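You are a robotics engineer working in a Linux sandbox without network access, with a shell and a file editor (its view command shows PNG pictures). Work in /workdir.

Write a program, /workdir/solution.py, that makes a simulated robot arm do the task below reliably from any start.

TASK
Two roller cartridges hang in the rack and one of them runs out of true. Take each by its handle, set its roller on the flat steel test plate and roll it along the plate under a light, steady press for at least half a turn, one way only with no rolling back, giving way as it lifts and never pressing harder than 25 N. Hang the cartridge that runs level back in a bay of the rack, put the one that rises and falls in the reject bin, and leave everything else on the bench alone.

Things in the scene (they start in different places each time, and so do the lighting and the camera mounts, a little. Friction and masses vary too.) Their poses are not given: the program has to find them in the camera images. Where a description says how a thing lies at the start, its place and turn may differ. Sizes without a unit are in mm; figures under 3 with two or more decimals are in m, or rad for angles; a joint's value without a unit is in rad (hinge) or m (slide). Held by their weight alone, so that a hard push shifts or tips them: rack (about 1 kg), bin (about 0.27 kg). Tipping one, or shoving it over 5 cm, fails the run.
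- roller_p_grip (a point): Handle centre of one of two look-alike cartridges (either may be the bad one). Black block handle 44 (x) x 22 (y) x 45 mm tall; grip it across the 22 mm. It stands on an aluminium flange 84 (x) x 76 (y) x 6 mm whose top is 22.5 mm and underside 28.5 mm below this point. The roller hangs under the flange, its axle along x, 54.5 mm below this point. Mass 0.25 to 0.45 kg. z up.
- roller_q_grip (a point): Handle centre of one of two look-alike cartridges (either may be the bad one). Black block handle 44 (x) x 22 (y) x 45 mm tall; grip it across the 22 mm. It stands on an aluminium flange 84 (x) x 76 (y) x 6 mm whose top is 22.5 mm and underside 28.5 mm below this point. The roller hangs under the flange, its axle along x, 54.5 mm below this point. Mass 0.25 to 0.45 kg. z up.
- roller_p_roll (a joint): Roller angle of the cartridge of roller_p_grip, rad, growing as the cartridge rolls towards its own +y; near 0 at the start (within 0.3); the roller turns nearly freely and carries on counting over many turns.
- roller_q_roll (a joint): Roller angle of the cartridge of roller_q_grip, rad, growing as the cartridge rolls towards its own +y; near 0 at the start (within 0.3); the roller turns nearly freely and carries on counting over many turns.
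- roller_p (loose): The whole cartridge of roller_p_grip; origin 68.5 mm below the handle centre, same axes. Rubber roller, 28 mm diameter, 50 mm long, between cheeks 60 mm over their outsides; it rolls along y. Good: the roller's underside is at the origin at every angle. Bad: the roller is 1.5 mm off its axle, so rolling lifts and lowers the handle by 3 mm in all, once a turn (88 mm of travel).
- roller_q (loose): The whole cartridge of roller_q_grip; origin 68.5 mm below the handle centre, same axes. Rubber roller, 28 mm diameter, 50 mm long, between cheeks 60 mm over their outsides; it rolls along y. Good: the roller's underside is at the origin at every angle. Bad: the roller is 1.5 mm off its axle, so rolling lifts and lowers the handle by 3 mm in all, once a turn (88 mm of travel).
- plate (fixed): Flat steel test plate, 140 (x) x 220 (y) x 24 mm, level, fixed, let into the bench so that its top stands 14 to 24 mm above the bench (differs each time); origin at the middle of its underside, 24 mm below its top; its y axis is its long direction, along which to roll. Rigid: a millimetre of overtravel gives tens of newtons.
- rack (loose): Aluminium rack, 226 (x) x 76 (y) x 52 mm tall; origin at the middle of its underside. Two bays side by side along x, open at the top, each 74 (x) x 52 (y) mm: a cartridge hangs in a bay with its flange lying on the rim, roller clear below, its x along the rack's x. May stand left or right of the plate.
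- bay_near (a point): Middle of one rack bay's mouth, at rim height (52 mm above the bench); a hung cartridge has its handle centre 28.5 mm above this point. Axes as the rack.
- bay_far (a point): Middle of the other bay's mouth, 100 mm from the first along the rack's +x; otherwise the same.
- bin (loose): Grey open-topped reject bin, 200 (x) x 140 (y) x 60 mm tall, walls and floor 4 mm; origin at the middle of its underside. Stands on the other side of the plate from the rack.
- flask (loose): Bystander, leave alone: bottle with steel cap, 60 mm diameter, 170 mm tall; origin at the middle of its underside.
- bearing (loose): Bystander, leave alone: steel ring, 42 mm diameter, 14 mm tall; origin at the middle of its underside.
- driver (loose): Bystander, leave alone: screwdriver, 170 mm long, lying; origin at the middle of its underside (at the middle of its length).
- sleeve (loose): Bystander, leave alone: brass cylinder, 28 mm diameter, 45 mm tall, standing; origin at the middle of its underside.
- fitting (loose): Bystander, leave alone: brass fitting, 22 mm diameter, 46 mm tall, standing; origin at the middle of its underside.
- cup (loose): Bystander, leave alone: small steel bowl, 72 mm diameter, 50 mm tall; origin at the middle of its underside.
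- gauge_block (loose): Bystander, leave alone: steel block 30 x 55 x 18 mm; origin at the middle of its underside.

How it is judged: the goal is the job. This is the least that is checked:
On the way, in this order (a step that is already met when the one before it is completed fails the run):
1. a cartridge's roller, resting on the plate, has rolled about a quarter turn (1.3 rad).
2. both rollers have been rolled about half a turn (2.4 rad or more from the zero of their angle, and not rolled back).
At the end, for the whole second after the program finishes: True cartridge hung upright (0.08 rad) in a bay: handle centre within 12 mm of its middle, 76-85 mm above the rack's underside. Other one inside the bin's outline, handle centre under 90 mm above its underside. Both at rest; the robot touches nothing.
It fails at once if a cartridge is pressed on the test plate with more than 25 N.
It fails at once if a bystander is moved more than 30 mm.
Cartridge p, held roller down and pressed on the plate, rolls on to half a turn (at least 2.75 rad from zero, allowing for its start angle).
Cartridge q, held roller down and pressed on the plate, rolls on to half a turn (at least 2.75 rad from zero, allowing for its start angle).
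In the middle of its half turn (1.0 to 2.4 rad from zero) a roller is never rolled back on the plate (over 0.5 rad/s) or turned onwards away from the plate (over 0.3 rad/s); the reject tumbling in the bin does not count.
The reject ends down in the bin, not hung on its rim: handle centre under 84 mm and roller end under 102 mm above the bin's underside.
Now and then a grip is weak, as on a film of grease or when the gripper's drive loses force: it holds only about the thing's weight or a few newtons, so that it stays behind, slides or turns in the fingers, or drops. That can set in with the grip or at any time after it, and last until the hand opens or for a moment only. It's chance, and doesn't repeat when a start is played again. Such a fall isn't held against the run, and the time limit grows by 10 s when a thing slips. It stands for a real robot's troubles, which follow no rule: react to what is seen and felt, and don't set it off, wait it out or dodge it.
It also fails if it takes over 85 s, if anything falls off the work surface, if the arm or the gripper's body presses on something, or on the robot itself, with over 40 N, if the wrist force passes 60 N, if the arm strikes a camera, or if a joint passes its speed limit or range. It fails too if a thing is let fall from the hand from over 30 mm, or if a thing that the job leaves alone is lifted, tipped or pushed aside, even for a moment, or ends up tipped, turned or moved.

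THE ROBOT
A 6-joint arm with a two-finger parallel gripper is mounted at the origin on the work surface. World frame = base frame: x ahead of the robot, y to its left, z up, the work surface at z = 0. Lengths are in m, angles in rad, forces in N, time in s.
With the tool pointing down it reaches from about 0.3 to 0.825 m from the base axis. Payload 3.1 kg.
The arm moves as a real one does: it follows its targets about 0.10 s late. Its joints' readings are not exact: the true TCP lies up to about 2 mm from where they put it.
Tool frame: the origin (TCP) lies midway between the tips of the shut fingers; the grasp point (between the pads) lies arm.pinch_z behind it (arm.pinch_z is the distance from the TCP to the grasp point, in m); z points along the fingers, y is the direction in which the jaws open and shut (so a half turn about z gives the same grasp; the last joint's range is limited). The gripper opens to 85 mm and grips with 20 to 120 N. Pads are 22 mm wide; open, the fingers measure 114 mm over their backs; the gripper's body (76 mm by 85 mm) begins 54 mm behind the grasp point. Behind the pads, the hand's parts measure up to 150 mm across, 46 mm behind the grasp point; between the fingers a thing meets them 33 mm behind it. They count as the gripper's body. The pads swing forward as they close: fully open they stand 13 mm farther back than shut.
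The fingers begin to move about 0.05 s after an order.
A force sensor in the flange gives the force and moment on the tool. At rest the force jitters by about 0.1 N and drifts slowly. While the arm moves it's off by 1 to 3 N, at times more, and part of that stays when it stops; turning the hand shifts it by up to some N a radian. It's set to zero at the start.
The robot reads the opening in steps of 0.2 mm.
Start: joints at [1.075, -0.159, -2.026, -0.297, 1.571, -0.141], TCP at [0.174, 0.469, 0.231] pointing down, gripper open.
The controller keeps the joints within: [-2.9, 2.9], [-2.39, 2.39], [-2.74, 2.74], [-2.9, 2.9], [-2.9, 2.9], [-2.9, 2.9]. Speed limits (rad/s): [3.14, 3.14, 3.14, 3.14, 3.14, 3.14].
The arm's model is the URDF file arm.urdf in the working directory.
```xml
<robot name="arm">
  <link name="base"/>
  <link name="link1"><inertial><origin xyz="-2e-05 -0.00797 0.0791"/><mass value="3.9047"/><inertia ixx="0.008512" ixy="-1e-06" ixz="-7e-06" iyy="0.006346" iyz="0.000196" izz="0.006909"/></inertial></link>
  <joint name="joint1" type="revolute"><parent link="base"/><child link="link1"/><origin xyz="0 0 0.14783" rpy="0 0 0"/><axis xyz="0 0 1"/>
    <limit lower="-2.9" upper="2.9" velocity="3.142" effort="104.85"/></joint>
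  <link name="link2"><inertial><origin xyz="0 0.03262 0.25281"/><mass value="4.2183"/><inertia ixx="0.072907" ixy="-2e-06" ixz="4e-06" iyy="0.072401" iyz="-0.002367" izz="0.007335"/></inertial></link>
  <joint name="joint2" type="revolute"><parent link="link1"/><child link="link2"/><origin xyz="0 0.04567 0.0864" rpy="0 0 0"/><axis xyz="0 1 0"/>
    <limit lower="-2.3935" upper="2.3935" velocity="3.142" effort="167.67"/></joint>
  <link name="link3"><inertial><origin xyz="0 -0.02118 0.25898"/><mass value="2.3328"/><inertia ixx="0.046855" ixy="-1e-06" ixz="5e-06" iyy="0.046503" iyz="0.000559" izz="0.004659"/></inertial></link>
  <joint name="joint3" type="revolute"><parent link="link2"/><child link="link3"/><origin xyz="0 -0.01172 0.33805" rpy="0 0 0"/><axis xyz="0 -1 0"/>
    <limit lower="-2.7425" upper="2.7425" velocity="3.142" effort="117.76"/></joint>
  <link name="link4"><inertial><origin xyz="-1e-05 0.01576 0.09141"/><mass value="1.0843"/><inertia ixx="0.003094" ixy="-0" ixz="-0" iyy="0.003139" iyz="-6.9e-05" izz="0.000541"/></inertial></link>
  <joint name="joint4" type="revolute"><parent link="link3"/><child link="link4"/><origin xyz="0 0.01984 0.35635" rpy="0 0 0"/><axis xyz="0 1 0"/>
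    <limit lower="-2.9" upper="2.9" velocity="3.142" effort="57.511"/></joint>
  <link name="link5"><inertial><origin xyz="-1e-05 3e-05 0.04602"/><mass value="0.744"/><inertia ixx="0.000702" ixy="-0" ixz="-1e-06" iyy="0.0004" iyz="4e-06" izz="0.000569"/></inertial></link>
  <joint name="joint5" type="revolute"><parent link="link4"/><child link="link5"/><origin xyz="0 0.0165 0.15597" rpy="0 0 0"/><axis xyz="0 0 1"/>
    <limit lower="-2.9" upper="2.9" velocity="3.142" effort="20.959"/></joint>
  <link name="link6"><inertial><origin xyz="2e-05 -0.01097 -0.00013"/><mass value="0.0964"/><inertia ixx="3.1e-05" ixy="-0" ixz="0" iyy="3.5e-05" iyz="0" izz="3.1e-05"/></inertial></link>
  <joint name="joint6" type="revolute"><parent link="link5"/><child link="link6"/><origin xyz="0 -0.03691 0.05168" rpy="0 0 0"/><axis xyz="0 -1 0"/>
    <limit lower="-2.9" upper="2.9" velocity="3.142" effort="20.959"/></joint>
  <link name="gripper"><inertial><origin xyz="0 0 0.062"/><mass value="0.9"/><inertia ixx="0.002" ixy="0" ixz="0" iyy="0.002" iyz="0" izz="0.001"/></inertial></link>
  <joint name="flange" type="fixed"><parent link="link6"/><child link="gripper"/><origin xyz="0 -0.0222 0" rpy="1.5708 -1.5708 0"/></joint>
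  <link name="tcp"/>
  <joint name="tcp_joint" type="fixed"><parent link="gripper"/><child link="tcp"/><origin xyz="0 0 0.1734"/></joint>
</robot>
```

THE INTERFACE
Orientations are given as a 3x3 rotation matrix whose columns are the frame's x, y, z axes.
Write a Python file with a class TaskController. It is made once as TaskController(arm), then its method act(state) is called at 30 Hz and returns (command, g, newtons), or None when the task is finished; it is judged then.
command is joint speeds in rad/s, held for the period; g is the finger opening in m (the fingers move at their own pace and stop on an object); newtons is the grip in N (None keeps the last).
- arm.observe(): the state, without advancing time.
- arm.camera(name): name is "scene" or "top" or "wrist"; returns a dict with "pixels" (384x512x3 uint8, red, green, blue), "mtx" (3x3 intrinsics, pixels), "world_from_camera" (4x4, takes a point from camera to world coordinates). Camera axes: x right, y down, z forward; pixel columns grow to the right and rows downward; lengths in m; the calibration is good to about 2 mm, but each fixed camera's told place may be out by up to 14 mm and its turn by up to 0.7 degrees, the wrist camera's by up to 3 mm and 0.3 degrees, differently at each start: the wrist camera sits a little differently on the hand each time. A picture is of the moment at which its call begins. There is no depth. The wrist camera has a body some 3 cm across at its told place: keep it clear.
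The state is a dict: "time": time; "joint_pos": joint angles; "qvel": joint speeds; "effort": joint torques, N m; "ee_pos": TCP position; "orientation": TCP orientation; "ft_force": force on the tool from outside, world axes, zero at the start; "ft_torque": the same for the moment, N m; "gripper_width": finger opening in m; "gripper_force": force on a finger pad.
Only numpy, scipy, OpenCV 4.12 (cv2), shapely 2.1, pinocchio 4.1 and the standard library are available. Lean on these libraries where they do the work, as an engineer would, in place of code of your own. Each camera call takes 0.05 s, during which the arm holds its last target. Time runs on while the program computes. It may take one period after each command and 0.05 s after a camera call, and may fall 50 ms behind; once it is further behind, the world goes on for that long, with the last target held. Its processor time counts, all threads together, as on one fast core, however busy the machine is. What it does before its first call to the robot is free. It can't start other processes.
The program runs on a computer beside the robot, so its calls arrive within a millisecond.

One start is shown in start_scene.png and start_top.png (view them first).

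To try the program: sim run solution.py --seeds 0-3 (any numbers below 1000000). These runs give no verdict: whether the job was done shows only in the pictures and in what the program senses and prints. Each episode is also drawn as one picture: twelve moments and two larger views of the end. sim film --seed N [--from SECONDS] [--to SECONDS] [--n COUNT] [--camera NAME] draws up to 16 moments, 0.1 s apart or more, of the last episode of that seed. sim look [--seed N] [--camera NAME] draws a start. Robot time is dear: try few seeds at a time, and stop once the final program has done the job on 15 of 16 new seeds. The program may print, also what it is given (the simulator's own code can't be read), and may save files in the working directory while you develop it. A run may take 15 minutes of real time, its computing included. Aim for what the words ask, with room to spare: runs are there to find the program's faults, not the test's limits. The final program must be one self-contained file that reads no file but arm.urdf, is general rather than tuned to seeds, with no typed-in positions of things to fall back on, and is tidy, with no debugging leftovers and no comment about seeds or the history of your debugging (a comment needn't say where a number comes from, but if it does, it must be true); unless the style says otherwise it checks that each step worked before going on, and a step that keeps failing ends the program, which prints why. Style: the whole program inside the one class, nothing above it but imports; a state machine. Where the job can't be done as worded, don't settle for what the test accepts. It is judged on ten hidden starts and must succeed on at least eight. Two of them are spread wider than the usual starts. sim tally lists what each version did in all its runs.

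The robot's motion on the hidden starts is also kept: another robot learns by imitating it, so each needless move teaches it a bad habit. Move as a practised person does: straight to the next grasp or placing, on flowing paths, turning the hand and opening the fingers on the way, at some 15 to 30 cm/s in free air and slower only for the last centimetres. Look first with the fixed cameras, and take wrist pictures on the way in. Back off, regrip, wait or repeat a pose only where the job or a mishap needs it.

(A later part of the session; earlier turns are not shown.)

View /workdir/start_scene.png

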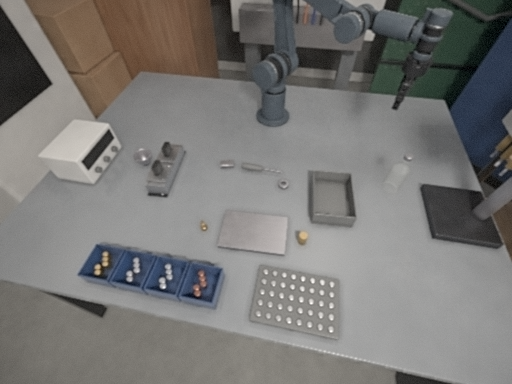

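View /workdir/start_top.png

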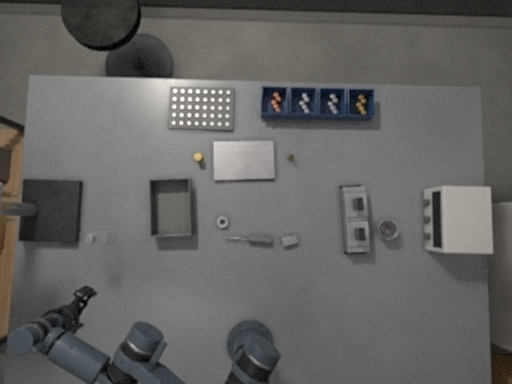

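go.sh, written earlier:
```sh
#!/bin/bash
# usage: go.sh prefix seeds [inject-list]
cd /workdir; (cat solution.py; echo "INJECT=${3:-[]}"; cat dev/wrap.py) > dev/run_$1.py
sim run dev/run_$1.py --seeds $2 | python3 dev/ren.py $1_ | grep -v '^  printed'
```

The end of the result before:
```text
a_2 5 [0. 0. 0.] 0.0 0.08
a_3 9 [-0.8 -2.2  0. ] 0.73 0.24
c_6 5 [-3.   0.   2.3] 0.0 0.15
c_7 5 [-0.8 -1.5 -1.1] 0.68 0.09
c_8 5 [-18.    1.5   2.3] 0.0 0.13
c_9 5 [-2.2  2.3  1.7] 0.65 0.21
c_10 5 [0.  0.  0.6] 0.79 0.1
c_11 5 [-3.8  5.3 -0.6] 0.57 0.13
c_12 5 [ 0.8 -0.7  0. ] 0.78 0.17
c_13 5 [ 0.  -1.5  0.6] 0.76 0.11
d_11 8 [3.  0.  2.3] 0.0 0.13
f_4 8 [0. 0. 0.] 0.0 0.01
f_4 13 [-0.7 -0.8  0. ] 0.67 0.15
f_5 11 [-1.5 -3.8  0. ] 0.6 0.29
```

```bash
cd /workdir && cat -n solution.py | sed -n 1,420p
```

```bash
cd /workdir && cat -n solution.py | sed -n 420,900p
```

```bash
cd /workdir && cat dev/go.sh dev/show.py; ls dev; sim tally
```

```text
     1	from collections import Counter
     2	from copy import copy
     3	from itertools import product
     4	from types import SimpleNamespace
     5	
     6	import cv2
     7	import numpy as np
     8	import pinocchio as pin
     9	from scipy.spatial.distance import cdist
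    10	from scipy.spatial.transform import Rotation
    11	from shapely.geometry import LineString, Point, Polygon
    12	from shapely.ops import nearest_points
    13	
    14	
    15	class TaskController:
    16	    """Roll-tests two cartridges, hangs the true one in the rack and bins the other.
    17	
    18	    A state machine. Each state is a generator that yields once per control period and
    19	    returns the name of the next state:
    20	
    21	        survey -> reach -> grip -> land -> roll -> hang or discard -> reach ... -> finish
    22	
    23	    and, after a mishap only: regrip, reseat, dropped, search, back_off.
    24	
    25	    Poses are 4x4 matrices. A cartridge's frame is at its handle centre. The hand frame
    26	    coincides with it in a square grasp: z up out of the fingers, y across the jaws.
    27	    Lengths are in m, except in the shape models, which are drawn in mm.
    28	    """
    29	
    30	    DT = 1 / 30
    31	    TRIES = 4                   # failures of one step that end the program
    32	
    33	    # The arm
    34	    START = np.array([1.075, -0.159, -2.026, -0.297, 1.571, -0.141])
    35	    JOINT_RANGE = np.array([2.9, 2.39, 2.74, 2.9, 2.9, 2.9]) - 0.03
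    36	    JOINT_SPEED = 2.4
    37	    INNER_REACH = 0.3
    38	    SERVO_STIFFNESS = np.array([2400.0, 1750.0, 750.0])     # joints 2 to 4, N m/rad
    39	    FRICTION = np.array([5.5, 3.2, 2.26])                   # joints 2 to 4, N m
    40	    FRICTION_PER_LOAD = np.array([0.187, 0.244, 0.121])
    41	
    42	    # The things
    43	    HANDLE = (0.044, 0.022)     # thickness along the cartridge's x and y
    44	    CLEARANCE = 0.026           # how much wider than the handle the fingers open
    45	    ROLLER_RADIUS = 0.014
    46	    ROLLER_DEPTH = 0.0685       # underside of the roller below the handle centre
    47	    HUNG_HEIGHT = 0.0805        # handle centre of a hung cartridge
    48	    BAYS = (-0.05, 0.05)        # along the rack's x
    49	    PLATE_TOP = (0.014, 0.024)
    50	    PLATE_HALF_LENGTH = 0.11
    51	    BIN_FLOOR = 0.004
    52	    LOW_THINGS = 0.064          # clears the rack, the bin and the small bystanders
    53	    HANDLE_TOPS = 0.110         # clears a hung cartridge
    54	    TYPICAL_WEIGHT = 3.4
    55	    # (pitch, roll) at rest: upright, askew, on roller and flange, on flange and handle, on end
    56	    WAYS_OF_LYING = ((0, 0), (0, 0.5), (0, 0.91), (0, 2.1), (1.25, 0))
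    57	
    58	    # Free motion
    59	    CRUISE, CLIMB, ACCELERATION = 0.27, 0.20, 0.8
    60	    TURN_RADIUS = 0.2           # a turn of 1 rad takes as long as a move of this length
    61	    ARC = 0.028                 # extra height that rounds the corners of a path
    62	    LOOK_AHEAD = 0.02           # way left when the wrist picture is taken
    63	    FIRST_LOOK = 0.205          # hand height for the first look at the rack, above the flask
    64	    LOOKOUT = 0.23              # hand height for finding a fallen cartridge
    65	
    66	    # Forces
    67	    GRIP = 60.0
    68	    TOUCH, BUMP, CRASH = 3.0, 9.0, 35.0
    69	
    70	    # The roll test
    71	    PRESS = 11.5
    72	    CONTACT_STIFFNESS = 55e3
    73	    ROLL_SPEED, GLIDE_SPEED, LANDING_SPEED = 0.016, 0.004, 0.008
    74	    ROLL_START = -0.058         # along the plate, from its middle
    75	    ROLL_LENGTH = 0.092         # a whole turn shows the whole rise and fall
    76	    ROLL_EXTRA = 0.035          # for a roller that a fall may have turned backwards
    77	    RISE, LEVEL, SUNK = 0.001, 0.0005, 0.0038
    78	
    79	    SEEN, SURE = 0.36, 0.45     # edge scores: worth going by, and beyond doubt
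    80	
    81	    def __init__(self, arm):
    82	        cv2.setNumThreads(1)
    83	        self.arm = arm
    84	        self.model = pin.buildModelFromUrdf("arm.urdf")
    85	        self.data = self.model.createData()
    86	        self.tcp = self.model.getFrameId("tcp")
    87	        self.tip = arm.pinch_z - 0.002      # fingertips below the hand frame
    88	        self.tcp_in_hand = self.frame((0, 0, -self.tip), roll=np.pi)
    89	        self.shapes = self.draw_shapes()
    90	
    91	        self.now = None                     # the latest robot state
    92	        self.target = None                  # joint target of the drives
    93	        self.take_up = np.zeros(6)          # share of the target that offsets friction
    94	        self.goal = None                    # x, y, z, yaw, pitch, roll after all strokes
    95	        self.strokes = []
    96	        self.clock = 0.0
    97	        self.opening = 0.085
    98	        self.free_force = np.zeros(3)       # force reading just before the last touch
    99	
   100	        self.rack = self.plate = self.bin = None
   101	        self.rack_confirmed = False
   102	        self.plate_top = self.PLATE_TOP     # range in which the plate's top lies
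   103	        self.cartridges = []
   104	        self.job = None                     # the cartridge being dealt with
   105	        self.jaw_axis = 1                   # cartridge axis along which the jaws close
   106	        self.held = None                    # its pose in the hand frame, while gripped
   107	        self.pick_up = None                 # hand pose of the grasp, until the lift is under way
   108	        self.sight_error = np.eye(4)        # corrects in-hand poses seen by the camera
   109	        self.failures = Counter()
   110	        self.enter("survey")
   111	
   112	    # ---------------------------------------------------------------- state machine
   113	
   114	    def act(self, state):
   115	        self.now = state
   116	        if self.target is None:
   117	            at_start = np.abs(state["joint_pos"] - self.START).max() < 0.02
   118	            self.target = (self.START if at_start else state["joint_pos"]).copy()
   119	            self.goal = self.coordinates(self.forward(self.target))
   120	        self.watch()
   121	        while self.state != "end":
   122	            try:
   123	                next(self.steps)
   124	                return self.drive(), self.opening, self.GRIP
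   125	            except StopIteration as done:
   126	                self.enter(done.value)
   127	        return None
   128	
   129	    def enter(self, state):
   130	        self.state = state
   131	        self.steps = None if state == "end" else getattr(self, state)()
   132	
   133	    def watch(self):
   134	        """Mishaps that interrupt any state."""
   135	        if self.held is not None:
   136	            if self.now["gripper_width"] < self.HANDLE[self.jaw_axis] - 0.007:
   137	                self.enter("dropped")
   138	            elif self.pick_up is not None:
   139	                if self.goal[2] - self.way_left(self.clock)[2] > self.pick_up[2, 3] + 0.008:
   140	                    self.pick_up = None
   141	                elif self.grip_is_weak():
   142	                    self.enter(self.retry("the grip was weak", "regrip"))
   143	        if self.state != "back_off" and np.linalg.norm(self.now["ft_force"]) > self.CRASH:
   144	            self.enter(self.retry("the hand ran into something", "back_off"))
   145	
   146	    def retry(self, why, state):
   147	        """The state to go to after a failed step: `state`, or the end if it keeps failing."""
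   148	        self.failures[why] += 1
   149	        if self.failures[why] >= self.TRIES:
   150	            print(f"Giving up: {why}, {self.TRIES} times.")
   151	            return "end"
   152	        print(f"{self.now['time']:.1f} s: {why}")
   153	        return state
   154	
   155	    def next_step(self):
   156	        """The state that carries on the job from here."""
   157	        if self.held is None:
   158	            waiting = [c for c in self.cartridges if not c.sorted]
   159	            if not waiting:
   160	                return "finish"
   161	            self.job = waiting[0]
   162	            return "reach"
   163	        if self.job.verdict == "reject":
   164	            return "discard"
   165	        square = self.jaw_axis == 1 and self.tilt(self.held) < 0.35
   166	        return "land" if self.job.verdict is None and square else "hang"
   167	
   168	    # ---------------------------------------------------------------- states of the job
   169	
   170	    def survey(self):
   171	        """Find the rack, the plate and the bin with the fixed cameras."""
   172	        layout = self.find_layout(self.look("top"), self.look("scene"))
   173	        yield
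   174	        if layout is None:
   175	            return self.retry("the rack, the plate and the bin were not all found", "survey")
   176	        self.rack, self.plate, self.bin = layout
   177	        self.cartridges = [SimpleNamespace(bay=bay, pose=self.bay(bay), hung=True, fell=False,
   178	                                           verdict=None, sorted=False) for bay in self.BAYS]
   179	        return self.next_step()
   180	
   181	    def reach(self):
   182	        """Bring the open fingers round the handle, correcting by a wrist picture."""
   183	        job = self.job
   184	        grasp, self.jaw_axis = self.plan_grasp(job.pose)
   185	        self.opening = self.HANDLE[self.jaw_axis] + self.CLEARANCE
   186	        clear = self.HANDLE_TOPS + self.tip
   187	        self.cross(grasp, clear, None if self.rack_confirmed else self.FIRST_LOOK)
   188	        yield from self.approach()
   189	        view = self.look()
   190	        if not self.rack_confirmed and not self.confirm_rack(view):
   191	            return self.retry("the rack was not seen from the wrist", "reach")
   192	        pose, score = self.refind(view, job)
   193	        if score < (self.SURE if job.hung else self.SEEN):
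   194	            return self.retry("the cartridge is not where it was expected", "search")
   195	        self.note(pose)
   196	        if job.sorted:
   197	            return self.next_step()
   198	        grasp, self.jaw_axis = self.plan_grasp(pose)
   199	        self.descend(grasp, clear)
   200	        free, deadline = self.now["ft_force"], self.clock + 4
   201	        while np.linalg.norm(self.hand()[:3, 3] - grasp[:3, 3]) > 0.004:
   202	            if (self.now["ft_force"] - free) @ grasp[:3, 2] > self.BUMP or self.clock > deadline:
   203	                return self.retry("the fingers did not get round the handle", "back_off")
   204	            yield
   205	        return "grip"
   206	
   207	    def grip(self):
   208	        """Close on the handle, check the grip and see how the cartridge sits in the hand."""
   209	        self.opening = 0.0
   210	        yield from self.wait(0.9, lambda: self.now["gripper_force"] > 0.8 * self.GRIP)
   211	        yield from self.wait(0.1)
   212	        if abs(self.now["gripper_width"] - self.HANDLE[self.jaw_axis]) > 0.004:
   213	            self.opening = self.HANDLE[self.jaw_axis] + self.CLEARANCE
   214	            yield from self.wait(0.4)
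   215	            return self.retry("the fingers missed the handle", "back_off")
   216	        self.learn_hold(self.look())
   217	        self.pick_up = self.frame(self.goal[:3], *self.goal[3:])
   218	        return self.next_step()
   219	
   220	    def land(self):
   221	        """Carry the cartridge to the plate and glide its roller down onto it."""
   222	        clear = self.carry_height(self.plate)
   223	        self.cross(self.landing_pose(), clear)
   224	        yield from self.approach()
   225	        view = self.look()
   226	        self.check_hold(view)
   227	        self.plate = self.adjusted(view, "plate", self.plate)
   228	        if self.next_step() != "land":
   229	            return self.retry("the cartridge turned in the fingers", "hang")
   230	        self.descend(self.landing_pose(), clear, leeway=0.02)
   231	        glide = self.plate[:3, 1] * self.GLIDE_SPEED - (0, 0, self.LANDING_SPEED)
   232	        depth = self.plate_top[1] - self.plate_top[0] + 0.02
   233	        if not (yield from self.feel_down(glide, depth)):
   234	            return self.retry("the roller did not meet the plate", "back_off")
   235	        return "roll"
   236	
   237	    def roll(self):
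   238	        """Roll a whole turn under a steady press, and judge the cartridge by its height."""
   239	        axle, along = self.plate[:3, :2].T
   240	        track = []                          # (travel, height), about a point a millimetre
   241	        speed, error = self.GLIDE_SPEED, 0.0
   242	        first_height = self.hand()[2, 3]
   243	        memory = SimpleNamespace(joints=self.now["joint_pos"], under_way=np.zeros(3))
   244	        verdict, deadline = None, self.clock + 20
   245	        while verdict is None:
   246	            force = self.now["ft_force"] - self.free_force
   247	            place = self.hand()[:3, 3]
   248	            travel = (place - self.plate[:3, 3]) @ along
   249	            if force[2] > self.TOUCH and (not track or travel > track[-1][0] + 0.001):
   250	                track.append((travel, place[2] + force[2] / self.CONTACT_STIFFNESS))
   251	                verdict = self.judge(np.array(track))
   252	            if travel > self.PLATE_HALF_LENGTH - 0.025 or self.clock > deadline:
   253	                break
   254	            excess = force[2] - self.PRESS
   255	            error += 0.5 * (excess - error)
   256	            wanted = self.ROLL_SPEED * np.clip(1.4 - abs(error) / 5, 0.15, 1)
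   257	            speed += np.clip(wanted - speed, -0.08 * self.DT, 0.012 * self.DT)
   258	            velocity = speed * (along + (0, 0, self.slope(track, travel + 0.15 * speed)))
   259	            give = 0.0006 * max(excess, -8) + 0.001 * max(excess - 2, 0)
   260	            scrub = axle * (force @ axle)
   261	            self.goal[:3] += (velocity + (0, 0, give) + 0.0002 * scrub) * self.DT
   262	            self.take_up_friction(velocity + (0, 0, 0.0003 * error) + 0.0001 * scrub, force, memory)
   263	            yield
   264	        self.restart_from(self.forward(self.target))
   265	        heights = [first_height] + [height for _, height in track]
   266	        slid = np.ptp(heights) > self.SUNK or self.grip_is_weak()
   267	        self.job.verdict = verdict
   268	        if verdict is None:
   269	            if self.retry("the roll gave no clear answer", "land") == "end":
   270	                return "end"
   271	        else:
   272	            print(f"{self.now['time']:.1f} s: {verdict}, height range {1e3 * np.ptp(heights):.1f} mm")
   273	        if slid:
   274	            return self.retry("the cartridge slid in the fingers on the plate", "reseat")
   275	        top = np.mean(heights) + self.held[2, 3] - self.ROLLER_DEPTH
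   276	        self.plate_top = (top, top)
   277	        self.add_stroke(np.r_[0.007 * along, 0, 0, 0], self.ROLL_SPEED)     # roll on while lifting off
   278	        return self.next_step()
   279	
   280	    def hang(self):
   281	        """Lower the cartridge into its bay, let go, and see that it hangs there."""
   282	        job = self.job
   283	        clear = self.carry_height(self.bay(job.bay))
   284	        self.cross(self.hanging_pose(), clear)
   285	        yield from self.approach()
   286	        view = self.look()
   287	        self.check_hold(view)
   288	        if not self.rack_confirmed:
   289	            self.rack, self.rack_confirmed = self.adjusted(view, "rack", self.rack), True
   290	        self.descend(self.hanging_pose(), clear)
   291	        touched = yield from self.feel_down((0, 0, -0.02), 0.022)
   292	        if not touched or abs((self.hand() @ self.held)[2, 3] - self.HUNG_HEIGHT) > 0.02:
   293	            self.rack_confirmed = False
   294	            return self.retry("the cartridge did not go into its bay", "back_off")
   295	        yield from self.let_go(0.06)
   296	        job.pose, job.hung = self.bay(job.bay), True
   297	        pose, score = self.refind(self.look(), job)
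   298	        if score < self.SEEN:
   299	            return self.retry("the cartridge is not seen hanging", "search")
   300	        self.note(pose)
   301	        if job.verdict == "true" and not job.sorted:
   302	            return self.retry("the cartridge hangs off centre", "reach")
   303	        return self.next_step()
   304	
   305	    def discard(self):
   306	        """Set the cartridge down on the floor of the bin and let go."""
   307	        clear = self.carry_height(self.bin)
   308	        self.cross(self.bin_pose(), clear)
   309	        yield from self.approach()
   310	        view = self.look()
   311	        self.check_hold(view)
   312	        self.bin = self.adjusted(view, "bin", self.bin)
   313	        self.descend(self.bin_pose(), clear, leeway=0.008)
   314	        touched = yield from self.feel_down((0, 0, -0.025), 0.025)
   315	        if not touched or self.underside(self.hand() @ self.held) > self.BIN_FLOOR + 0.02:
   316	            return self.retry("the cartridge did not reach the floor of the bin", "back_off")
   317	        self.job.pose, self.job.hung = self.hand() @ self.held, False
   318	        self.job.sorted = True
   319	        yield from self.let_go(0.07)
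   320	        return self.next_step()
   321	
   322	    def finish(self):
   323	        """Let the hand stop and the last cartridge come to rest."""
   324	        yield from self.wait(2.0, lambda: not self.strokes)
   325	        yield from self.wait(0.2 if self.job.hung else 0.7)
   326	        verdicts = sorted(c.verdict for c in self.cartridges)
   327	        print("Done." if verdicts == ["reject", "true"] else f"Both cartridges tested as {verdicts[0]}.")
   328	        return "end"
   329	
   330	    # ---------------------------------------------------------------- states after a mishap
   331	
   332	    def regrip(self):
   333	        """Open the fingers a little and take the handle again."""
   334	        self.restart_from(self.pick_up)
   335	        self.held, self.opening = None, self.HANDLE[self.jaw_axis] + 0.014
   336	        yield from self.wait(0.6, lambda: self.now["gripper_width"] > self.opening - 0.002)
   337	        return "grip"
   338	
   339	    def reseat(self):
   340	        """Renew a weak grip while the cartridge stands on the plate, caged by the fingers."""
   341	        self.restart_from(self.hand())
   342	        self.opening = self.HANDLE[1] + 0.007
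   343	        yield from self.wait(0.15)
   344	        self.add_stroke(np.array([0, 0, 0.004, 0, 0, 0]))
   345	        yield from self.wait(0.45)
   346	        self.opening = 0.0
   347	        yield from self.wait(0.5, lambda: self.now["gripper_force"] > 0.8 * self.GRIP)
   348	        yield from self.wait(0.1)
   349	        if self.grip_is_weak():
   350	            return self.retry("the grip was weak", "reseat")
   351	        self.check_hold(self.look())
   352	        return self.next_step()
   353	
   354	    def dropped(self):
   355	        """The fingers have shut on nothing: stop, and go after the cartridge."""
   356	        job, self.held = self.job, None
   357	        self.opening = self.HANDLE[1] + self.CLEARANCE
   358	        hand = self.hand()
   359	        self.brake()
   360	        yield
   361	        if np.linalg.norm(hand[:2, 3] - self.bay(job.bay)[:2, 3]) < 0.02:
   362	            job.pose, job.hung = self.bay(job.bay), True
   363	            return self.retry("the cartridge stayed behind in its bay", "reach")
   364	        job.pose, job.hung = self.frame((*hand[:2, 3], 0.05), self.goal[3]), False
   365	        job.fell = True
   366	        return self.retry("the cartridge fell", "search")
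   367	
   368	    def search(self):
   369	        """Look down on where the cartridge was last known to be and find how it lies."""
   370	        job = self.job
   371	        height = self.LOOKOUT + 0.04 * self.failures["the cartridge was not found"]
   372	        yaw = self.nearest_turn(np.arctan2(job.pose[1, 3], job.pose[0, 3]), self.goal[3], 0.5)
   373	        lookout = self.frame((*job.pose[:2, 3], height), yaw) @ self.frame((-0.055, 0, 0))
   374	        self.cross(lookout, self.HANDLE_TOPS + self.tip, height)
   375	        yield from self.wait(4.0, lambda: not self.strokes)
   376	        yield from self.wait(0.3)
   377	        pose, score = self.find_fallen(self.look())
   378	        if score < self.SEEN:
   379	            return self.retry("the cartridge was not found", "search")
   380	        self.note(pose)
   381	        return self.next_step()
   382	
   383	    def back_off(self):
   384	        """Rise clear of whatever was in the way, then try again."""
   385	        self.restart_from(self.hand())
   386	        self.add_stroke(np.array([0, 0, 0.04, 0, 0, 0]), self.CLIMB)
   387	        yield from self.wait(1.0, lambda: not self.strokes)
   388	        return self.next_step()
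   389	
   390	    # ---------------------------------------------------------------- parts of states
   391	
   392	    def wait(self, seconds, until=lambda: False):
   393	        deadline = self.clock + seconds
   394	        while self.clock < deadline and not until():
   395	            yield
   396	
   397	    def approach(self):
   398	        """Wait until the hand is about to arrive above its goal, noting the force in free air."""
   399	        readings = []
   400	        while len(readings) < 3 or self.stroke_length(self.way_left(self.clock)) > self.LOOK_AHEAD:
   401	            yield
   402	            readings.append(self.now["ft_force"])
   403	        self.free_force = np.median(readings[-20:], axis=0)
   404	
   405	    def feel_down(self, creep, depth):
   406	        """End the descent by creeping on until something is felt, and stop there."""
   407	        floor, readings = self.goal[2] - depth, []
   408	        in_air = self.free_force[2]
   409	        while self.goal[2] > floor:
   410	            readings.append(self.now["ft_force"])
   411	            self.free_force = np.median(readings[-16:-3] or readings, axis=0)
   412	            self.free_force[2] = min(self.free_force[2], in_air + 1.5)   # it may have slid down already
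   413	            slow = abs(self.way_left(self.clock)[2]) < 0.001
   414	            if readings[-1][2] - self.free_force[2] > (self.TOUCH if slow else self.BUMP):
   415	                self.goal, self.strokes = self.goal - self.way_left(self.clock), []
   416	                return slow
   417	            if slow:
   418	                self.goal[:3] += np.multiply(creep, self.DT)
   419	            yield
   420	        return False
```

```text
   420	        return False
   421	
   422	    def let_go(self, rise):
   423	        """Open the fingers and draw them back off the handle."""
   424	        self.restart_from(self.hand())
   425	        self.held, self.opening = None, self.HANDLE[self.jaw_axis] + self.CLEARANCE
   426	        yield from self.wait(0.6, lambda: self.now["gripper_width"] > self.opening - 0.018)
   427	        self.add_stroke(np.r_[rise * self.hand()[:3, 2], 0, 0, 0], self.CLIMB)
   428	        yield from self.wait(1.0, lambda: self.stroke_length(self.way_left(self.clock)) < 0.015)
   429	
   430	    def note(self, pose):
   431	        """Record where the cartridge was seen, and whether that is where it belongs."""
   432	        job = self.job
   433	        job.hung = self.tilt(pose) < 0.15 and abs(pose[2, 3] - self.HUNG_HEIGHT) < 0.01
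   434	        job.pose = self.frame((*pose[:2, 3], self.HUNG_HEIGHT), self.coordinates(pose)[3]) if job.hung else pose
   435	        if job.verdict == "true":
   436	            job.sorted = job.hung and np.linalg.norm((pose - self.bay(job.bay))[:2, 3]) < 0.008
   437	        elif job.verdict == "reject":
   438	            job.sorted = pose[2, 3] < 0.07 and self.footprint("bin", self.bin).contains(Point(pose[:2, 3]))
   439	
   440	    def grip_is_weak(self):
   441	        return self.now["gripper_force"] < 0.6 * self.GRIP
   442	
   443	    # ---------------------------------------------------------------- the roll test
   444	
   445	    def judge(self, track):
   446	        """"true", "reject", or None while the track does not tell yet.
   447	
   448	        Slipping in the fingers only ever lowers the hand, so a rise marks the reject,
   449	        and half a turn at one level marks the true cartridge.
   450	        """
   451	        travel, height = track.T
   452	        if travel[-1] - travel[0] < self.ROLL_LENGTH + self.job.fell * self.ROLL_EXTRA:
   453	            return None
   454	        if (height - np.minimum.accumulate(height)).max() > self.RISE:
   455	            return "reject"
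   456	        ends = np.searchsorted(travel, travel + 1.15 * np.pi * self.ROLLER_RADIUS)
   457	        spreads = [np.ptp(height[i:end + 1]) for i, end in enumerate(ends) if end < len(travel)]
   458	        return "true" if min(spreads) < self.LEVEL else None
   459	
   460	    def slope(self, track, travel):
   461	        """The slope to expect at `travel`, from a once-a-turn wave fitted to the last slopes."""
   462	        if len(track) < 2:
   463	            return 0.0
   464	        at, height = np.array(track).T
   465	        slopes, at = np.diff(height) / np.diff(at), (at[1:] + at[:-1]) / 2
   466	        weight = np.exp((at - at[-1]) / 0.025) * (np.abs(slopes) < 0.16)
   467	        phase = np.r_[at, travel] / self.ROLLER_RADIUS
   468	        wave = np.c_[np.cos(phase), np.sin(phase)]
   469	        weighted = wave[:-1].T * weight
   470	        fit = np.linalg.solve(weighted @ wave[:-1] + 0.2 * np.eye(2), weighted @ slopes)
   471	        return np.clip(wave[-1] @ fit, -0.11, 0.11)
   472	
   473	    def take_up_friction(self, velocity, force, memory):
   474	        """Load each stuck joint to just short of sliding the way it should go.
   475	
   476	        Friction in the shoulder, elbow and wrist is worth more than the whole press, so a
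   477	        joint that has to reverse would otherwise hold the roller rigid for too long.
   478	        """
   479	        joints = self.now["joint_pos"]
   480	        jacobian = self.jacobian(joints)
   481	        wanted = np.linalg.solve(jacobian, np.r_[velocity, 0, 0, 0])[1:4]
   482	        moved = (joints - memory.joints)[1:4] / self.DT
   483	        wrench = np.r_[force - (0, 0, self.TYPICAL_WEIGHT),
   484	                       np.cross((0, 0, self.tip - self.ROLLER_DEPTH), force)]
   485	        if min(force[2], np.linalg.norm(wrench[:3])) < 5:   # the drives see to it when lightly loaded
   486	            self.take_up *= 0.85
   487	            memory.joints, memory.under_way = joints, np.zeros(3)
   488	            return
   489	        load = (pin.computeGeneralizedGravity(self.model, self.data, joints) - jacobian.T @ wrench)[1:4]
   490	        friction = self.now["effort"][1:4] - load + self.SERVO_STIFFNESS * memory.under_way
   491	        sliding = self.FRICTION + self.FRICTION_PER_LOAD * np.abs(load)
   492	        missing = np.maximum(0.9 * sliding - np.sign(wanted) * friction, 0)
   493	        stuck = np.sign(wanted) * moved < np.maximum(0.5 * np.abs(wanted), 0.001)
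   494	        step = 0.5 * stuck * np.clip(wanted / 0.0003, -1, 1) * missing / self.SERVO_STIFFNESS
   495	        self.take_up[1:4] += step
   496	        memory.joints, memory.under_way = joints, 0.8 * step + 0.2 * memory.under_way
   497	
   498	    # ---------------------------------------------------------------- where the hand goes
   499	
   500	    def bay(self, offset):
   501	        return self.rack @ self.frame((offset, 0, self.HUNG_HEIGHT))
   502	
   503	    def plan_grasp(self, pose):
   504	        """Hand pose, and the cartridge axis along which the jaws close.
   505	
   506	        An upright cartridge is taken squarely. One that lies over is taken from above by
   507	        the two faces of its handle that stand most nearly upright.
   508	        """
   509	        if self.tilt(pose) < 0.35:
   510	            return pose @ self.frame(yaw=0 if pose[:2, 0] @ pose[:2, 3] > 0 else np.pi), 1
   511	        axis = int(abs(pose[2, 1]) < abs(pose[2, 0]))
   512	        across, handle = pose[:3, axis], pose[:3, 2]
   513	        up = np.array([0, 0, 1]) - across[2] * across
   514	        up /= np.linalg.norm(up)
   515	        if np.cross(across, up) @ handle < 0:
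   516	            across = -across
   517	        lean = max(np.arccos(up @ handle) - 0.95, 0)
   518	        grasp = np.eye(4)
   519	        grasp[:3] = np.c_[np.cross(across, up), across, up, pose[:3, 3] + 0.007 * handle]
   520	        grasp = grasp @ self.frame(pitch=lean)
   521	        if grasp[:2, 0] @ pose[:2, 3] < -0.7 * np.linalg.norm(pose[:2, 3]):
   522	            grasp = grasp @ self.frame(yaw=np.pi)       # spares the last joint's range
   523	        return grasp, axis
   524	
   525	    def holding(self, place, yaw):
   526	        """Hand pose that holds the cartridge upright at `place`."""
   527	        return self.frame(place, yaw) @ np.linalg.inv(self.held)
   528	
   529	    def landing_pose(self):
   530	        start = self.plate @ self.frame((0, self.ROLL_START, 0))
   531	        height = self.plate_top[1] + self.ROLLER_DEPTH + 0.006
   532	        return self.holding((*start[:2, 3], height), self.coordinates(start)[3])
   533	
   534	    def hanging_pose(self):
   535	        """Just above the bay; a slanted hand leans towards the plate and off the other bay."""
   536	        bay = self.bay(self.job.bay)
   537	        place, yaw = bay[:3, 3] + (0, 0, 0.005), self.coordinates(bay)[3]
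   538	        options = [self.holding(place, yaw + turn) for turn in (0, np.pi)]
   539	        if self.tilt(self.held) < 0.35:
   540	            return max(options, key=lambda hand: hand[:2, 0] @ place[:2])
   541	        to_plate = np.sign((self.plate[:3, 3] - place) @ bay[:3, 1]) * bay[:3, 1]
   542	        free = to_plate + np.sign(self.job.bay) * bay[:3, 0]
   543	        return max(options, key=lambda hand: hand[:3, 2] @ free)
   544	
   545	    def bin_pose(self):
   546	        """Just above the middle of the bin's floor, leaning so that it lies down clear of the walls."""
   547	        yaw = self.coordinates(self.bin)[3]
   548	        yaw += np.round((self.goal[3] - yaw) / (np.pi / 2)) * np.pi / 2
   549	        to_plate = np.sign((self.plate - self.bin)[:3, 3] @ self.frame(yaw=yaw)[:3, 1])
   550	        upright = self.tilt(self.held) < 0.35
   551	        hand = self.frame(yaw=yaw, roll=-0.3 * to_plate * upright)
   552	        cartridge = hand @ self.held
   553	        hand[:2, 3] = self.bin[:2, 3] - (cartridge @ (0, 0, -0.005 if upright else -0.023, 1))[:2]
   554	        hand[2, 3] = self.BIN_FLOOR + 0.007 - self.underside(cartridge)
   555	        return hand
   556	
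   557	    def carry_height(self, place):
   558	        """Hand height at which the held cartridge clears everything on the way to `place`."""
   559	        path = LineString([self.goal[:2], place[:2, 3]])
   560	        in_the_way = any(c is not self.job and c.hung and path.distance(Point(c.pose[:2, 3])) < 0.07
   561	                         for c in self.cartridges)
   562	        below = max(-self.underside(self.held), self.ROLLER_DEPTH - self.held[2, 3])
   563	        return (self.HANDLE_TOPS if in_the_way else self.LOW_THINGS) + below
   564	
   565	    def underside(self, pose):
   566	        """Height of the lowest point of a cartridge."""
   567	        outline = self.shapes["cartridge"].points @ pose[2, :3]
   568	        roller = (-(self.ROLLER_DEPTH - self.ROLLER_RADIUS) * pose[2, 2] - 0.025 * abs(pose[2, 0])
   569	                  - self.ROLLER_RADIUS * np.hypot(pose[2, 1], pose[2, 2]))
   570	        return pose[2, 3] + min(outline.min(), roller)
   571	
   572	    # ---------------------------------------------------------------- motion
   573	    # A path is a sum of overlapping smooth strokes (up, across, down, corrections), which
   574	    # rounds its corners and lets a picture change the goal without stopping the hand.
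   575	
   576	    def cross(self, hand, clear, arrive=None):
   577	        """Arc over to the spot above `hand`, never below height `clear` on the way."""
   578	        arrive = clear + 0.004 if arrive is None else arrive
   579	        top = max(clear + self.ARC, self.goal[2], arrive)
   580	        self.add_stroke(np.array([0, 0, top - self.goal[2], 0, 0, 0]), self.CLIMB)
   581	        times = np.arange(0, 3, self.DT)
   582	        risen = times[np.argmax(top - self.way_left(self.clock + times)[:, 2] >= clear)]
   583	        nearest = np.array(nearest_points(LineString([self.goal[:2], hand[:2, 3]]), Point(0, 0))[0].coords[0])
   584	        across = self.add_stroke(self.sideways_to(hand), delay=max(risen - 0.1, 0))
   585	        if np.linalg.norm(nearest) < self.INNER_REACH:      # swing out round the arm's base
   586	            swing, half = np.r_[nearest * (self.INNER_REACH / np.linalg.norm(nearest) - 1), 0, 0, 0, 0], across.span / 2
   587	            self.add_stroke(swing, self.stroke_length(swing) / half + 1e-3)
   588	            self.add_stroke(-swing, self.stroke_length(swing) / half + 1e-3, half)
   589	        sink = self.add_stroke(np.array([0, 0, arrive - top, 0, 0, 0]), self.CLIMB)
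   590	        sink.start = max(across.start + across.span + across.ramp - sink.span - sink.ramp - 0.07,
   591	                         across.start + 0.25)
   592	
   593	    def descend(self, hand, clear, leeway=0.002):
   594	        """Go down to `hand`, passing height `clear` only when within `leeway` of above it."""
   595	        self.add_stroke(self.sideways_to(hand))
   596	        times = np.arange(0, 4, self.DT)
   597	        way = self.way_left(self.clock + times) * (1, 1, 0, 1, 1, 1)
   598	        arrived = times[self.stroke_length(way) > leeway].max(initial=0)
   599	        drop, spare = self.goal[2] - hand[2, 3], self.goal[2] - clear
   600	        stroke = self.add_stroke(np.array([0, 0, -drop, 0, 0, 0]), self.CLIMB)
   601	        passing = times[np.argmax(drop * self.progress(stroke, self.clock + times) >= spare)]
   602	        stroke.start += max(arrived - passing, 0)
   603	
   604	    def sideways_to(self, hand):
   605	        step = self.coordinates(hand) - self.goal
   606	        bearing = np.arctan2(hand[1, 3], hand[0, 3])
   607	        step[2] = 0
   608	        step[3] = bearing + self.wrap(self.goal[3] + step[3] - bearing) - self.goal[3]
   609	        return step
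   610	
   611	    def add_stroke(self, step, speed=CRUISE, delay=0.0):
   612	        length = max(self.stroke_length(step), 1e-6)
   613	        ramp = min(speed / self.ACCELERATION, np.sqrt(length / self.ACCELERATION))
   614	        stroke = SimpleNamespace(step=step, start=self.clock + delay, ramp=ramp,
   615	                                 span=length / (self.ACCELERATION * ramp))
   616	        self.strokes.append(stroke)
   617	        self.goal = self.goal + step
   618	        return stroke
   619	
   620	    def brake(self):
   621	        """Replace all strokes by the slowing half of a short one."""
   622	        ramp, left = 0.2, self.way_left(self.clock)
   623	        step = (self.way_left(self.clock - self.DT) - left) / self.DT * ramp
   624	        self.goal = self.goal - left + step / 2
   625	        self.strokes = [SimpleNamespace(step=step, start=self.clock - ramp, ramp=ramp, span=ramp)]
   626	        self.take_up = np.zeros(6)
   627	
   628	    def restart_from(self, hand):
   629	        """Forget the planned path and hold the hand at `hand`."""
   630	        pose = self.coordinates(hand)
   631	        pose[3] = self.goal[3] + self.wrap(pose[3] - self.goal[3])
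   632	        self.goal, self.strokes, self.take_up = pose, [], np.zeros(6)
   633	
   634	    def stroke_length(self, step):
   635	        return np.maximum(np.linalg.norm(step[..., :3], axis=-1),
   636	                          np.linalg.norm(step[..., 3:], axis=-1) * self.TURN_RADIUS)
   637	
   638	    @staticmethod
   639	    def progress(stroke, time):
   640	        """Share of a stroke done at `time`; its speed rises and falls along half cosines."""
   641	        def run_up(t):
   642	            eased = np.clip(t, 0, stroke.ramp)
   643	            wave = stroke.ramp / np.pi * np.sin(np.pi * eased / stroke.ramp)
   644	            return (eased - wave) / 2 + np.maximum(t - stroke.ramp, 0)
   645	        time = time - stroke.start
   646	        return (run_up(time) - run_up(time - stroke.span)) / stroke.span
   647	
   648	    def way_left(self, time):
   649	        left = np.zeros(np.shape(time) + (6,))
   650	        for stroke in self.strokes:
   651	            left += np.multiply.outer(1 - self.progress(stroke, time), stroke.step)
   652	        return left
   653	
   654	    def drive(self):
   655	        """Advance the path by one period; the joint speeds that take the drives there."""
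   656	        self.clock += self.DT
   657	        self.strokes = [s for s in self.strokes if self.clock < s.start + s.span + s.ramp]
   658	        pose = self.goal - self.way_left(self.clock)
   659	        tcp = self.frame(pose[:3], *pose[3:]) @ self.tcp_in_hand
   660	        joints = self.target.copy()
   661	        for _ in range(3):
   662	            now = self.forward(joints) @ self.tcp_in_hand
   663	            error = np.r_[tcp[:3, 3] - now[:3, 3], pin.log3(tcp[:3, :3] @ now[:3, :3].T)]
   664	            jacobian = self.jacobian(joints)
   665	            joints += jacobian.T @ np.linalg.solve(jacobian @ jacobian.T + 1e-5 * np.eye(6), error)
   666	        joints = np.clip(joints + self.take_up, -self.JOINT_RANGE, self.JOINT_RANGE)
   667	        speeds = (joints - self.target) / self.DT
   668	        speeds /= max(1, np.abs(speeds).max() / self.JOINT_SPEED)
   669	        self.target = self.target + speeds * self.DT
   670	        return speeds
   671	
   672	    # ---------------------------------------------------------------- kinematics
   673	
   674	    def forward(self, joints):
   675	        pin.framesForwardKinematics(self.model, self.data, joints)
   676	        return self.data.oMf[self.tcp].homogeneous @ np.linalg.inv(self.tcp_in_hand)
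   677	
   678	    def jacobian(self, joints):
   679	        return pin.computeFrameJacobian(self.model, self.data, joints, self.tcp, pin.LOCAL_WORLD_ALIGNED)
   680	
   681	    def hand(self):
   682	        return self.forward(self.now["joint_pos"])
   683	
   684	    @staticmethod
   685	    def frame(place=(0, 0, 0), yaw=0.0, pitch=0.0, roll=0.0):
   686	        pose = np.eye(4)
   687	        pose[:3, :3], pose[:3, 3] = pin.rpy.rpyToMatrix(float(roll), float(pitch), float(yaw)), place
   688	        return pose
   689	
   690	    @staticmethod
   691	    def coordinates(pose):
   692	        return np.r_[pose[:3, 3], pin.rpy.matrixToRpy(pose[:3, :3].copy())[::-1]]
   693	
   694	    @staticmethod
   695	    def tilt(pose):
   696	        return np.arccos(np.clip(pose[2, 2], -1, 1))
   697	
   698	    @staticmethod
   699	    def wrap(angle):
   700	        return (angle + np.pi) % (2 * np.pi) - np.pi
   701	
   702	    def nearest_turn(self, wanted, present, tolerance):
   703	        """The yaw nearest to `present` that is within `tolerance` of `wanted`."""
   704	        return wanted + np.clip(self.wrap(present - wanted), -tolerance, tolerance)
   705	
   706	    # ---------------------------------------------------------------- finding things
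   707	
   708	    def find_layout(self, top, side):
   709	        """Poses of the rack, the plate and the bin, or None."""
   710	        guesses = self.rectangles(top)
   711	        racks = [self.slide(top, "loaded rack", guess, 0.012) for guess in guesses["rack"]]
   712	        rack, score = max(racks, key=lambda found: found[1], default=(None, 0))
   713	        if score < self.SEEN:
   714	            return None
   715	        # The two cameras are out by different amounts: make them agree on the rack.
   716	        offset = self.slide(side, "loaded rack", rack, 0.052, turn=0)[0][:3, 3] - rack[:3, 3]
   717	        side.projection, side.eye = side.projection @ self.frame(offset), side.eye - offset
   718	        more = self.rectangles(side)
   719	
   720	        def weigh(name, first, second):
   721	            found = []
   722	            for guess in guesses[name] + more[name]:
   723	                pose, score = self.slide(first, name, guess, 0.02)
   724	                other, other_score = self.slide(second, name, pose, 0.02, turn=0)
   725	                pose[:3, 3] = (pose[:3, 3] + other[:3, 3]) / 2
   726	                found.append((pose, (score + other_score) / 2))
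   727	            return [(pose, score) for pose, score in found if score > self.SEEN]
   728	
   729	        def possible(plate, box):
   730	            outlines = [self.footprint(*thing).buffer(-0.01)
   731	                        for thing in (("rack", rack), ("plate", plate), ("bin", box))]
   732	            apart = not any(outlines[i].intersects(outlines[i - 1]) for i in range(3))
   733	            return apart and (rack - plate)[1, 3] * (box - plate)[1, 3] < 0
   734	
   735	        pairs = [(plate_score + bin_score, plate, box) for (plate, plate_score), (box, bin_score)
   736	                 in product(weigh("plate", top, side), weigh("bin", side, top)) if possible(plate, box)]
   737	        if not pairs:
   738	            return None
   739	        _, plate, box = max(pairs, key=lambda pair: pair[0])
   740	        return [pose if pose[:2, 0] @ pose[:2, 3] > 0 else pose @ self.frame(yaw=np.pi)
   741	                for pose in (rack, plate, box)]
   742	
   743	    def rectangles(self, view):
   744	        """Likely poses of each thing: the best rectangles of its size within the arm's reach."""
   745	        cell, level = 0.004, 0.04
   746	        bench = np.array([[cell, 0, 0.15], [0, cell, -0.7], [0, 0, level], [0, 0, 1]])
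   747	        plan = self.edge_field(cv2.warpPerspective(
   748	            view.pixels, view.projection @ bench, (180, 350), borderMode=cv2.BORDER_REPLICATE,
   749	            flags=cv2.INTER_LINEAR | cv2.WARP_INVERSE_MAP), 0.6, 0.012)
   750	        corners = np.array([(0, 0), (180, 0), (0, 350), (180, 350)])
   751	        peaks = {"rack": [], "plate": [], "bin": []}
   752	        for yaw in np.radians(np.arange(0, 90, 5)):
   753	            axes = self.frame(yaw=yaw)[:2, :2]
   754	            low, high = (corners @ axes).min(0), (corners @ axes).max(0)
   755	            turned = np.c_[axes, axes @ low]
   756	            facing = cv2.warpAffine(plan @ np.float32([np.cos(2 * yaw), np.sin(2 * yaw)]), turned,
   757	                                    (high - low).astype(int), flags=cv2.INTER_LINEAR | cv2.WARP_INVERSE_MAP)
   758	            for name, quarter in product(peaks, (0, 1)):
   759	                shape = self.shapes[name]
   760	                scale = (view.eye[2] - level) / (view.eye[2] - shape.top)
   761	                w, h = np.round(np.roll(shape.half, quarter) * scale / cell).astype(int)
   762	                ends, sides = cv2.blur(facing, (1, 2 * h - 1)), -cv2.blur(facing, (2 * w - 1, 1))
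   763	                a, b, c, d = ends[h:-h, :-2 * w], ends[h:-h, 2 * w:], sides[:-2 * h, w:-w], sides[2 * h:, w:-w]
   764	                match = (a + b + c + d) / 4 + np.minimum(np.minimum(a, b), np.minimum(c, d))
   765	                for _ in range(3):
   766	                    _, value, _, (i, j) = cv2.minMaxLoc(match)
   767	                    cv2.circle(match, (i, j), 10, -1, -1)
   768	                    seen = bench[:3] @ np.r_[turned @ (i + w, j + h, 1), 1]
   769	                    place = (view.eye + (seen - view.eye) / scale)[:2]
   770	                    if 0.3 < np.linalg.norm(place) < 0.8:
   771	                        peaks[name].append((value, *place, yaw + quarter * np.pi / 2))
   772	        guesses = {name: [] for name in peaks}
   773	        for name, kept in guesses.items():
   774	            for _, x, y, yaw in sorted(peaks[name], reverse=True):
   775	                if len(kept) < 4 and all(np.hypot(x - k[0, 3], y - k[1, 3]) > 0.04 for k in kept):
   776	                    kept.append(self.frame((x, y, 0), yaw))
   777	        return guesses
   778	
   779	    def confirm_rack(self, view):
   780	        """Correct the whole layout by where the wrist camera sees the rack."""
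   781	        if not all(c.hung for c in self.cartridges):
   782	            return True
   783	        rack, score = self.slide(view, "loaded rack", self.rack, 0.045, step=0.003)
   784	        if score < self.SEEN:
   785	            return False
   786	        shift = self.frame(rack[:3, 3] - self.rack[:3, 3])
   787	        self.rack, self.plate, self.bin = rack, shift @ self.plate, shift @ self.bin
   788	        self.rack_confirmed = True
   789	        for cartridge in self.cartridges:
   790	            cartridge.pose = self.bay(cartridge.bay)
   791	        return True
   792	
   793	    def refind(self, view, cartridge):
   794	        """Pose and score of a cartridge that is near its known pose."""
   795	        if cartridge.hung:
   796	            return self.slide(view, "cartridge", cartridge.pose, 0.014, step=0.002)
   797	        return self.fit_lying(view, cartridge.pose, 4)
   798	
   799	    def adjusted(self, view, name, pose):
   800	        """The pose of the rack, plate or bin as the wrist camera sees it, if it does."""
   801	        seen, score = self.slide(view, name, pose, 0.018, step=0.003)
   802	        in_view = len(self.visible(view, name, pose)[0]) / len(self.shapes[name].points)
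   803	        return seen if score > self.SURE and in_view > 0.18 else pose
   804	
   805	    def learn_hold(self, view):
   806	        """Note how the cartridge sits in the fingers that have just closed on it, and how that looks."""
   807	        pose = np.linalg.inv(view.hand) @ self.job.pose
   808	        turn = np.round(self.coordinates(pose)[3] / (np.pi / 2)) * np.pi / 2
   809	        held = self.frame(pose[:3, 3] * (1, 0, 1), pitch=np.arctan2(pose[0, 2], pose[2, 2])) @ self.frame(yaw=turn)
   810	        view = self.hold_view(view, held)
   811	        self.held, _ = self.fit_in_hand(view, held, (0.0015, 0.0015, 0, 0, 0, 0), (3, 3, 0, 0, 0, 0))
   812	        self.sight_error = self.held @ np.linalg.inv(self.fit_in_hand(view, self.held)[0])
   813	
   814	    def check_hold(self, view):
   815	        """Update the cartridge's pose in the hand if it has slid or turned."""
   816	        if self.jaw_axis != 1:              # too little of it shows between the fingers
   817	            return
   818	        expected = np.linalg.inv(self.sight_error) @ self.held
   819	        view = self.hold_view(view, expected)
   820	        _, unmoved = self.fit_in_hand(view, expected, (0,) * 6, (0,) * 6)
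   821	        near = self.fit_in_hand(view, expected)
   822	        far = self.fit_in_hand(view, self.frame((0, 0, -0.012)) @ expected,
   823	                               (0.002, 0, 0.003, 0, 0.1, 0), (4, 0, 8, 0, 4, 0))
   824	        pose, score = far if far[1] > near[1] + 0.02 else near
   825	        if score > max(self.SEEN, unmoved + 0.04):
   826	            self.held = self.sight_error @ pose
   827	
   828	    def hold_view(self, view, held):
   829	        """The view, set to score mostly the edges that cross the jaws, as these show a slip."""
   830	        view = copy(view)
   831	        view.stress = 3 * view.hand[:3, 1]
   832	        view.full_score = np.linalg.norm(self.visible(view, "cartridge", view.hand @ held)[1], axis=1).sum()
   833	        return view
   834	
   835	    def fit_in_hand(self, view, held, steps=(0.001, 0, 0.002, 0, 0.04, 0), counts=(1, 0, 1, 0, 1, 0)):
   836	        pose, score = self.fit(view, "cartridge", view.hand @ held, steps, counts, view.hand[:3, :3])
   837	        return np.linalg.inv(view.hand) @ pose, score
   838	
   839	    def find_fallen(self, view):
   840	        """Pose and score of the lost cartridge: tries its ways of lying at each dark patch."""
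   841	        hung = self.slide(view, "cartridge", self.bay(self.job.bay), 0.012, step=0.002)
   842	        if hung[1] > self.SURE:
   843	            return hung
   844	        view.open_search, view.full_score = True, 57.0      # the weight of a whole outline
   845	        for name, pose in (("rack", self.rack), ("plate", self.plate), ("bin", self.bin)):
   846	            for point in self.project(view, self.visible(view, name, pose)[0] @ pose[:3, :3].T + pose[:3, 3]):
   847	                cv2.circle(view.field, point.round().astype(int), 5, (0, 0), -1)     # known edges
   848	        coarse = copy(view)
   849	        coarse.field = cv2.GaussianBlur(view.field, (0, 0), 1.8)
   850	        shifts = self.offsets((0.0035, 0.0035, 0, 0, 0, 0), (6, 6, 0, 0, 0, 0))
   851	        tried = {lying: [] for lying in self.WAYS_OF_LYING}
   852	        for ray, lying, yaw in product(self.dark_patches(view), tried, np.radians(np.arange(0, 360, 15))):
   853	            pose = self.frame(view.eye + ray * (0.055 - view.eye[2]) / ray[2], yaw, *lying)
   854	            pose = self.resting(view, pose)
   855	            tried[lying].append(self.best_of(coarse, self.visible(view, "cartridge", pose), pose, shifts))
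   856	        found = []
   857	        for poses in tried.values():
   858	            for pose, _ in sorted(poses, key=lambda match: -match[1])[:3]:
   859	                pose, _ = self.fit(coarse, "cartridge", self.resting(view, pose),
   860	                                   (0.003, 0.003, 0, 0.12, 0.12, 0.12), (1, 1, 0, 1, 1, 1), rounds=1)
   861	                found.append(self.fit_lying(view, self.resting(view, pose)))
   862	        pose, score = max(found, key=lambda match: match[1])
   863	        perched = self.fit(view, "cartridge", pose, (0.002, 0.002, 0.008, 0.06, 0.06, 0.06), (1, 1, 2, 1, 1, 1))
   864	        higher = perched[0][2, 3] > pose[2, 3] + 0.005
   865	        return perched if higher and perched[1] > score + 0.04 else (pose, score)
   866	
   867	    def fit_lying(self, view, pose, count=1):
   868	        return self.fit(view, "cartridge", pose, (0.002, 0.002, 0, 0.05, 0.05, 0.05),
   869	                        (count, count, 0, 0, 0, 0), rounds=2)
   870	
   871	    def resting(self, view, pose):
   872	        """`pose`, moved along the line of sight until the cartridge rests on what is under it."""
   873	        middle = (pose @ (0, 0, -0.03, 1))[:3]
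   874	        support = 0.0
   875	        for name, thing, height in (("plate", self.plate, np.mean(self.plate_top)),
   876	                                    ("bin", self.bin, self.BIN_FLOOR), ("rack", self.rack, 0.052)):
   877	            if (np.abs((middle - thing[:3, 3]) @ thing[:3, :2]) < self.shapes[name].half).all():
   878	                support = height
   879	        rise = support - self.underside(pose)
   880	        if support == 0.052 and self.tilt(pose) < 0.6:          # roller down in a bay
   881	            rise = self.HUNG_HEIGHT + 0.012 * self.tilt(pose) - pose[2, 3]
   882	        sight = pose[:3, 3] - view.eye
   883	        return self.frame(sight * rise / sight[2]) @ pose
   884	
   885	    def dark_patches(self, view):
   886	        """Rays to the patches beyond the fingertips that look most like a handle."""
   887	        shade = np.log(cv2.cvtColor(view.pixels, cv2.COLOR_RGB2GRAY).astype(np.float32) + 12)
   888	        fingertips = self.project(view, (view.hand @ (0.011, 0, -self.tip, 1))[:3])[1]
   889	        shade = cv2.resize(shade[:int(fingertips) // 4 * 4], None, fx=0.25, fy=0.25, interpolation=cv2.INTER_AREA)
   890	        dark = cv2.morphologyEx(shade, cv2.MORPH_BLACKHAT, cv2.getStructuringElement(cv2.MORPH_ELLIPSE, (19, 19)))
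   891	        dark = cv2.GaussianBlur(cv2.morphologyEx(dark, cv2.MORPH_OPEN, np.ones((4, 4))), (0, 0), 2)
   892	        for other in self.cartridges:
   893	            if other is not self.job and other.hung:
   894	                cv2.circle(dark, (self.project(view, other.pose[:3, 3]) / 4).astype(int), 11, -1, -1)
   895	        dark[:3] = dark[:, :6] = dark[:, -6:] = -1
   896	        for _ in range(7):
   897	            _, _, _, (i, j) = cv2.minMaxLoc(dark)
   898	            cv2.circle(dark, (i, j), 6, -1, -1)
   899	            yield np.linalg.solve(view.projection[:, :3], (4 * i + 2, 4 * j + 2, 1))
   900
```

```text
#!/bin/bash
# usage: go.sh prefix seeds [inject-list]
cd /workdir; (cat solution.py; echo "INJECT=${3:-[]}"; cat dev/wrap.py) > dev/run_$1.py
sim run dev/run_$1.py --seeds $2 | python3 dev/ren.py $1_ | grep -v '^  printed'
from off import *
from plot import *
def summary(f):
    d=pickle.load(open(f'data/{f}.pkl','rb'));L=d['log'];A=lambda k:np.array([l[k] for l in L]);t=A('time');S=A('state')
    b=[0]+[i for i in range(1,len(S)) if S[i]!=S[i-1]]
    print(f,' '.join('%s@%.1f'%(S[i],t[i]) for i in b))
    rolls=[]
    for i,j in zip(b,b[1:]):
        if S[i]=='roll':
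            F=A('ft_force')-L[i+1]['f0'];H=A('hand')[:,:3,3];dv=H[j]-H[i];dv[2]=0;dv/=np.linalg.norm(dv);s=(H-H[i])@dv;v=np.gradient(s,t)
            k=np.arange(i,j);m=k[(s[k]>0.006)]
            print('   roll peak %.1f min %.1f mean %.1f sd %.2f vmin %.1f len %.0f after %.1f zero %.1f'%(F[i-3:j+8,2].max(),F[m,2].min(),F[m,2].mean(),F[m,2].std(),v[m].min()*1e3,s[j]*1e3,np.median(F[j+20:j+45,2]),L[i+1]['f0'][2]))
            k=np.arange(i-50,min(j+15,len(t)));rolls.append((t[k],F[k],(H[k,2]-H[i,2])*1e3,v[k]*1e3,A('take')[k,1:4]*1e3))
    return d,rolls
if __name__=='__main__':
    ps=[]
    for f in sys.argv[1:]:
        d,rolls=summary(f)
        for t,F,z,v,tk in rolls: ps+=[panel(t,F,f+' F',ylim=(-8,18)),panel(t,np.c_[z,v/2,tk],'z v/2 take',ylim=(-9,12))]
    if ps: save(ps)
cap.py
e1.py
e2.py
fal.py
go.sh
lay.py
mont.py
off.py
path.py
pics.py
plant.py
plot.py
rect.py
ren.py
run_a.py
run_b.py
run_c.py
run_d.py
seg.py
show.py
tune.py
v1.py
v2.py
wrap.py
z.py
version 1, dev/cap.py: 2 runs, on seeds 0-1; peak wrist force 0 N, highest fall 0 mm, largest shift of a thing to be left alone 0 mm
version 2, dev/cap.py: 18 runs, on seeds 2-19; peak wrist force 0 N, highest fall 0 mm, largest shift of a thing to be left alone 0 mm
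version 3, dev/e1.py: 3 runs, on seeds 0-2; peak wrist force 7 N, highest fall 0 mm, largest shift of a thing to be left alone 0 mm
version 4, dev/e2.py: 2 runs, on seeds 0-1; peak wrist force 16 N, highest fall 36 mm, largest shift of a thing to be left alone 0 mm
version 5, dev/run_a.py: 2 runs, on seeds 2-3; peak wrist force 15 N, highest fall 0 mm, largest shift of a thing to be left alone 0 mm
version 6, dev/run_b.py: 1 runs, on seeds 4; peak wrist force 5 N, highest fall 30 mm, largest shift of a thing to be left alone 0 mm
version 7, dev/run_b.py: 2 runs, on seeds 4-5; peak wrist force 12 N, highest fall 59 mm, largest shift of a thing to be left alone 0 mm
version 8, dev/run_c.py: 8 runs, on seeds 6-13; peak wrist force 12 N, highest fall 0 mm, largest shift of a thing to be left alone 0 mm
version 9, dev/run_d.py: 1 runs, on seeds 11; peak wrist force 11 N, highest fall 0 mm, largest shift of a thing to be left alone 0 mm
The program as it stands hasn't run.
```

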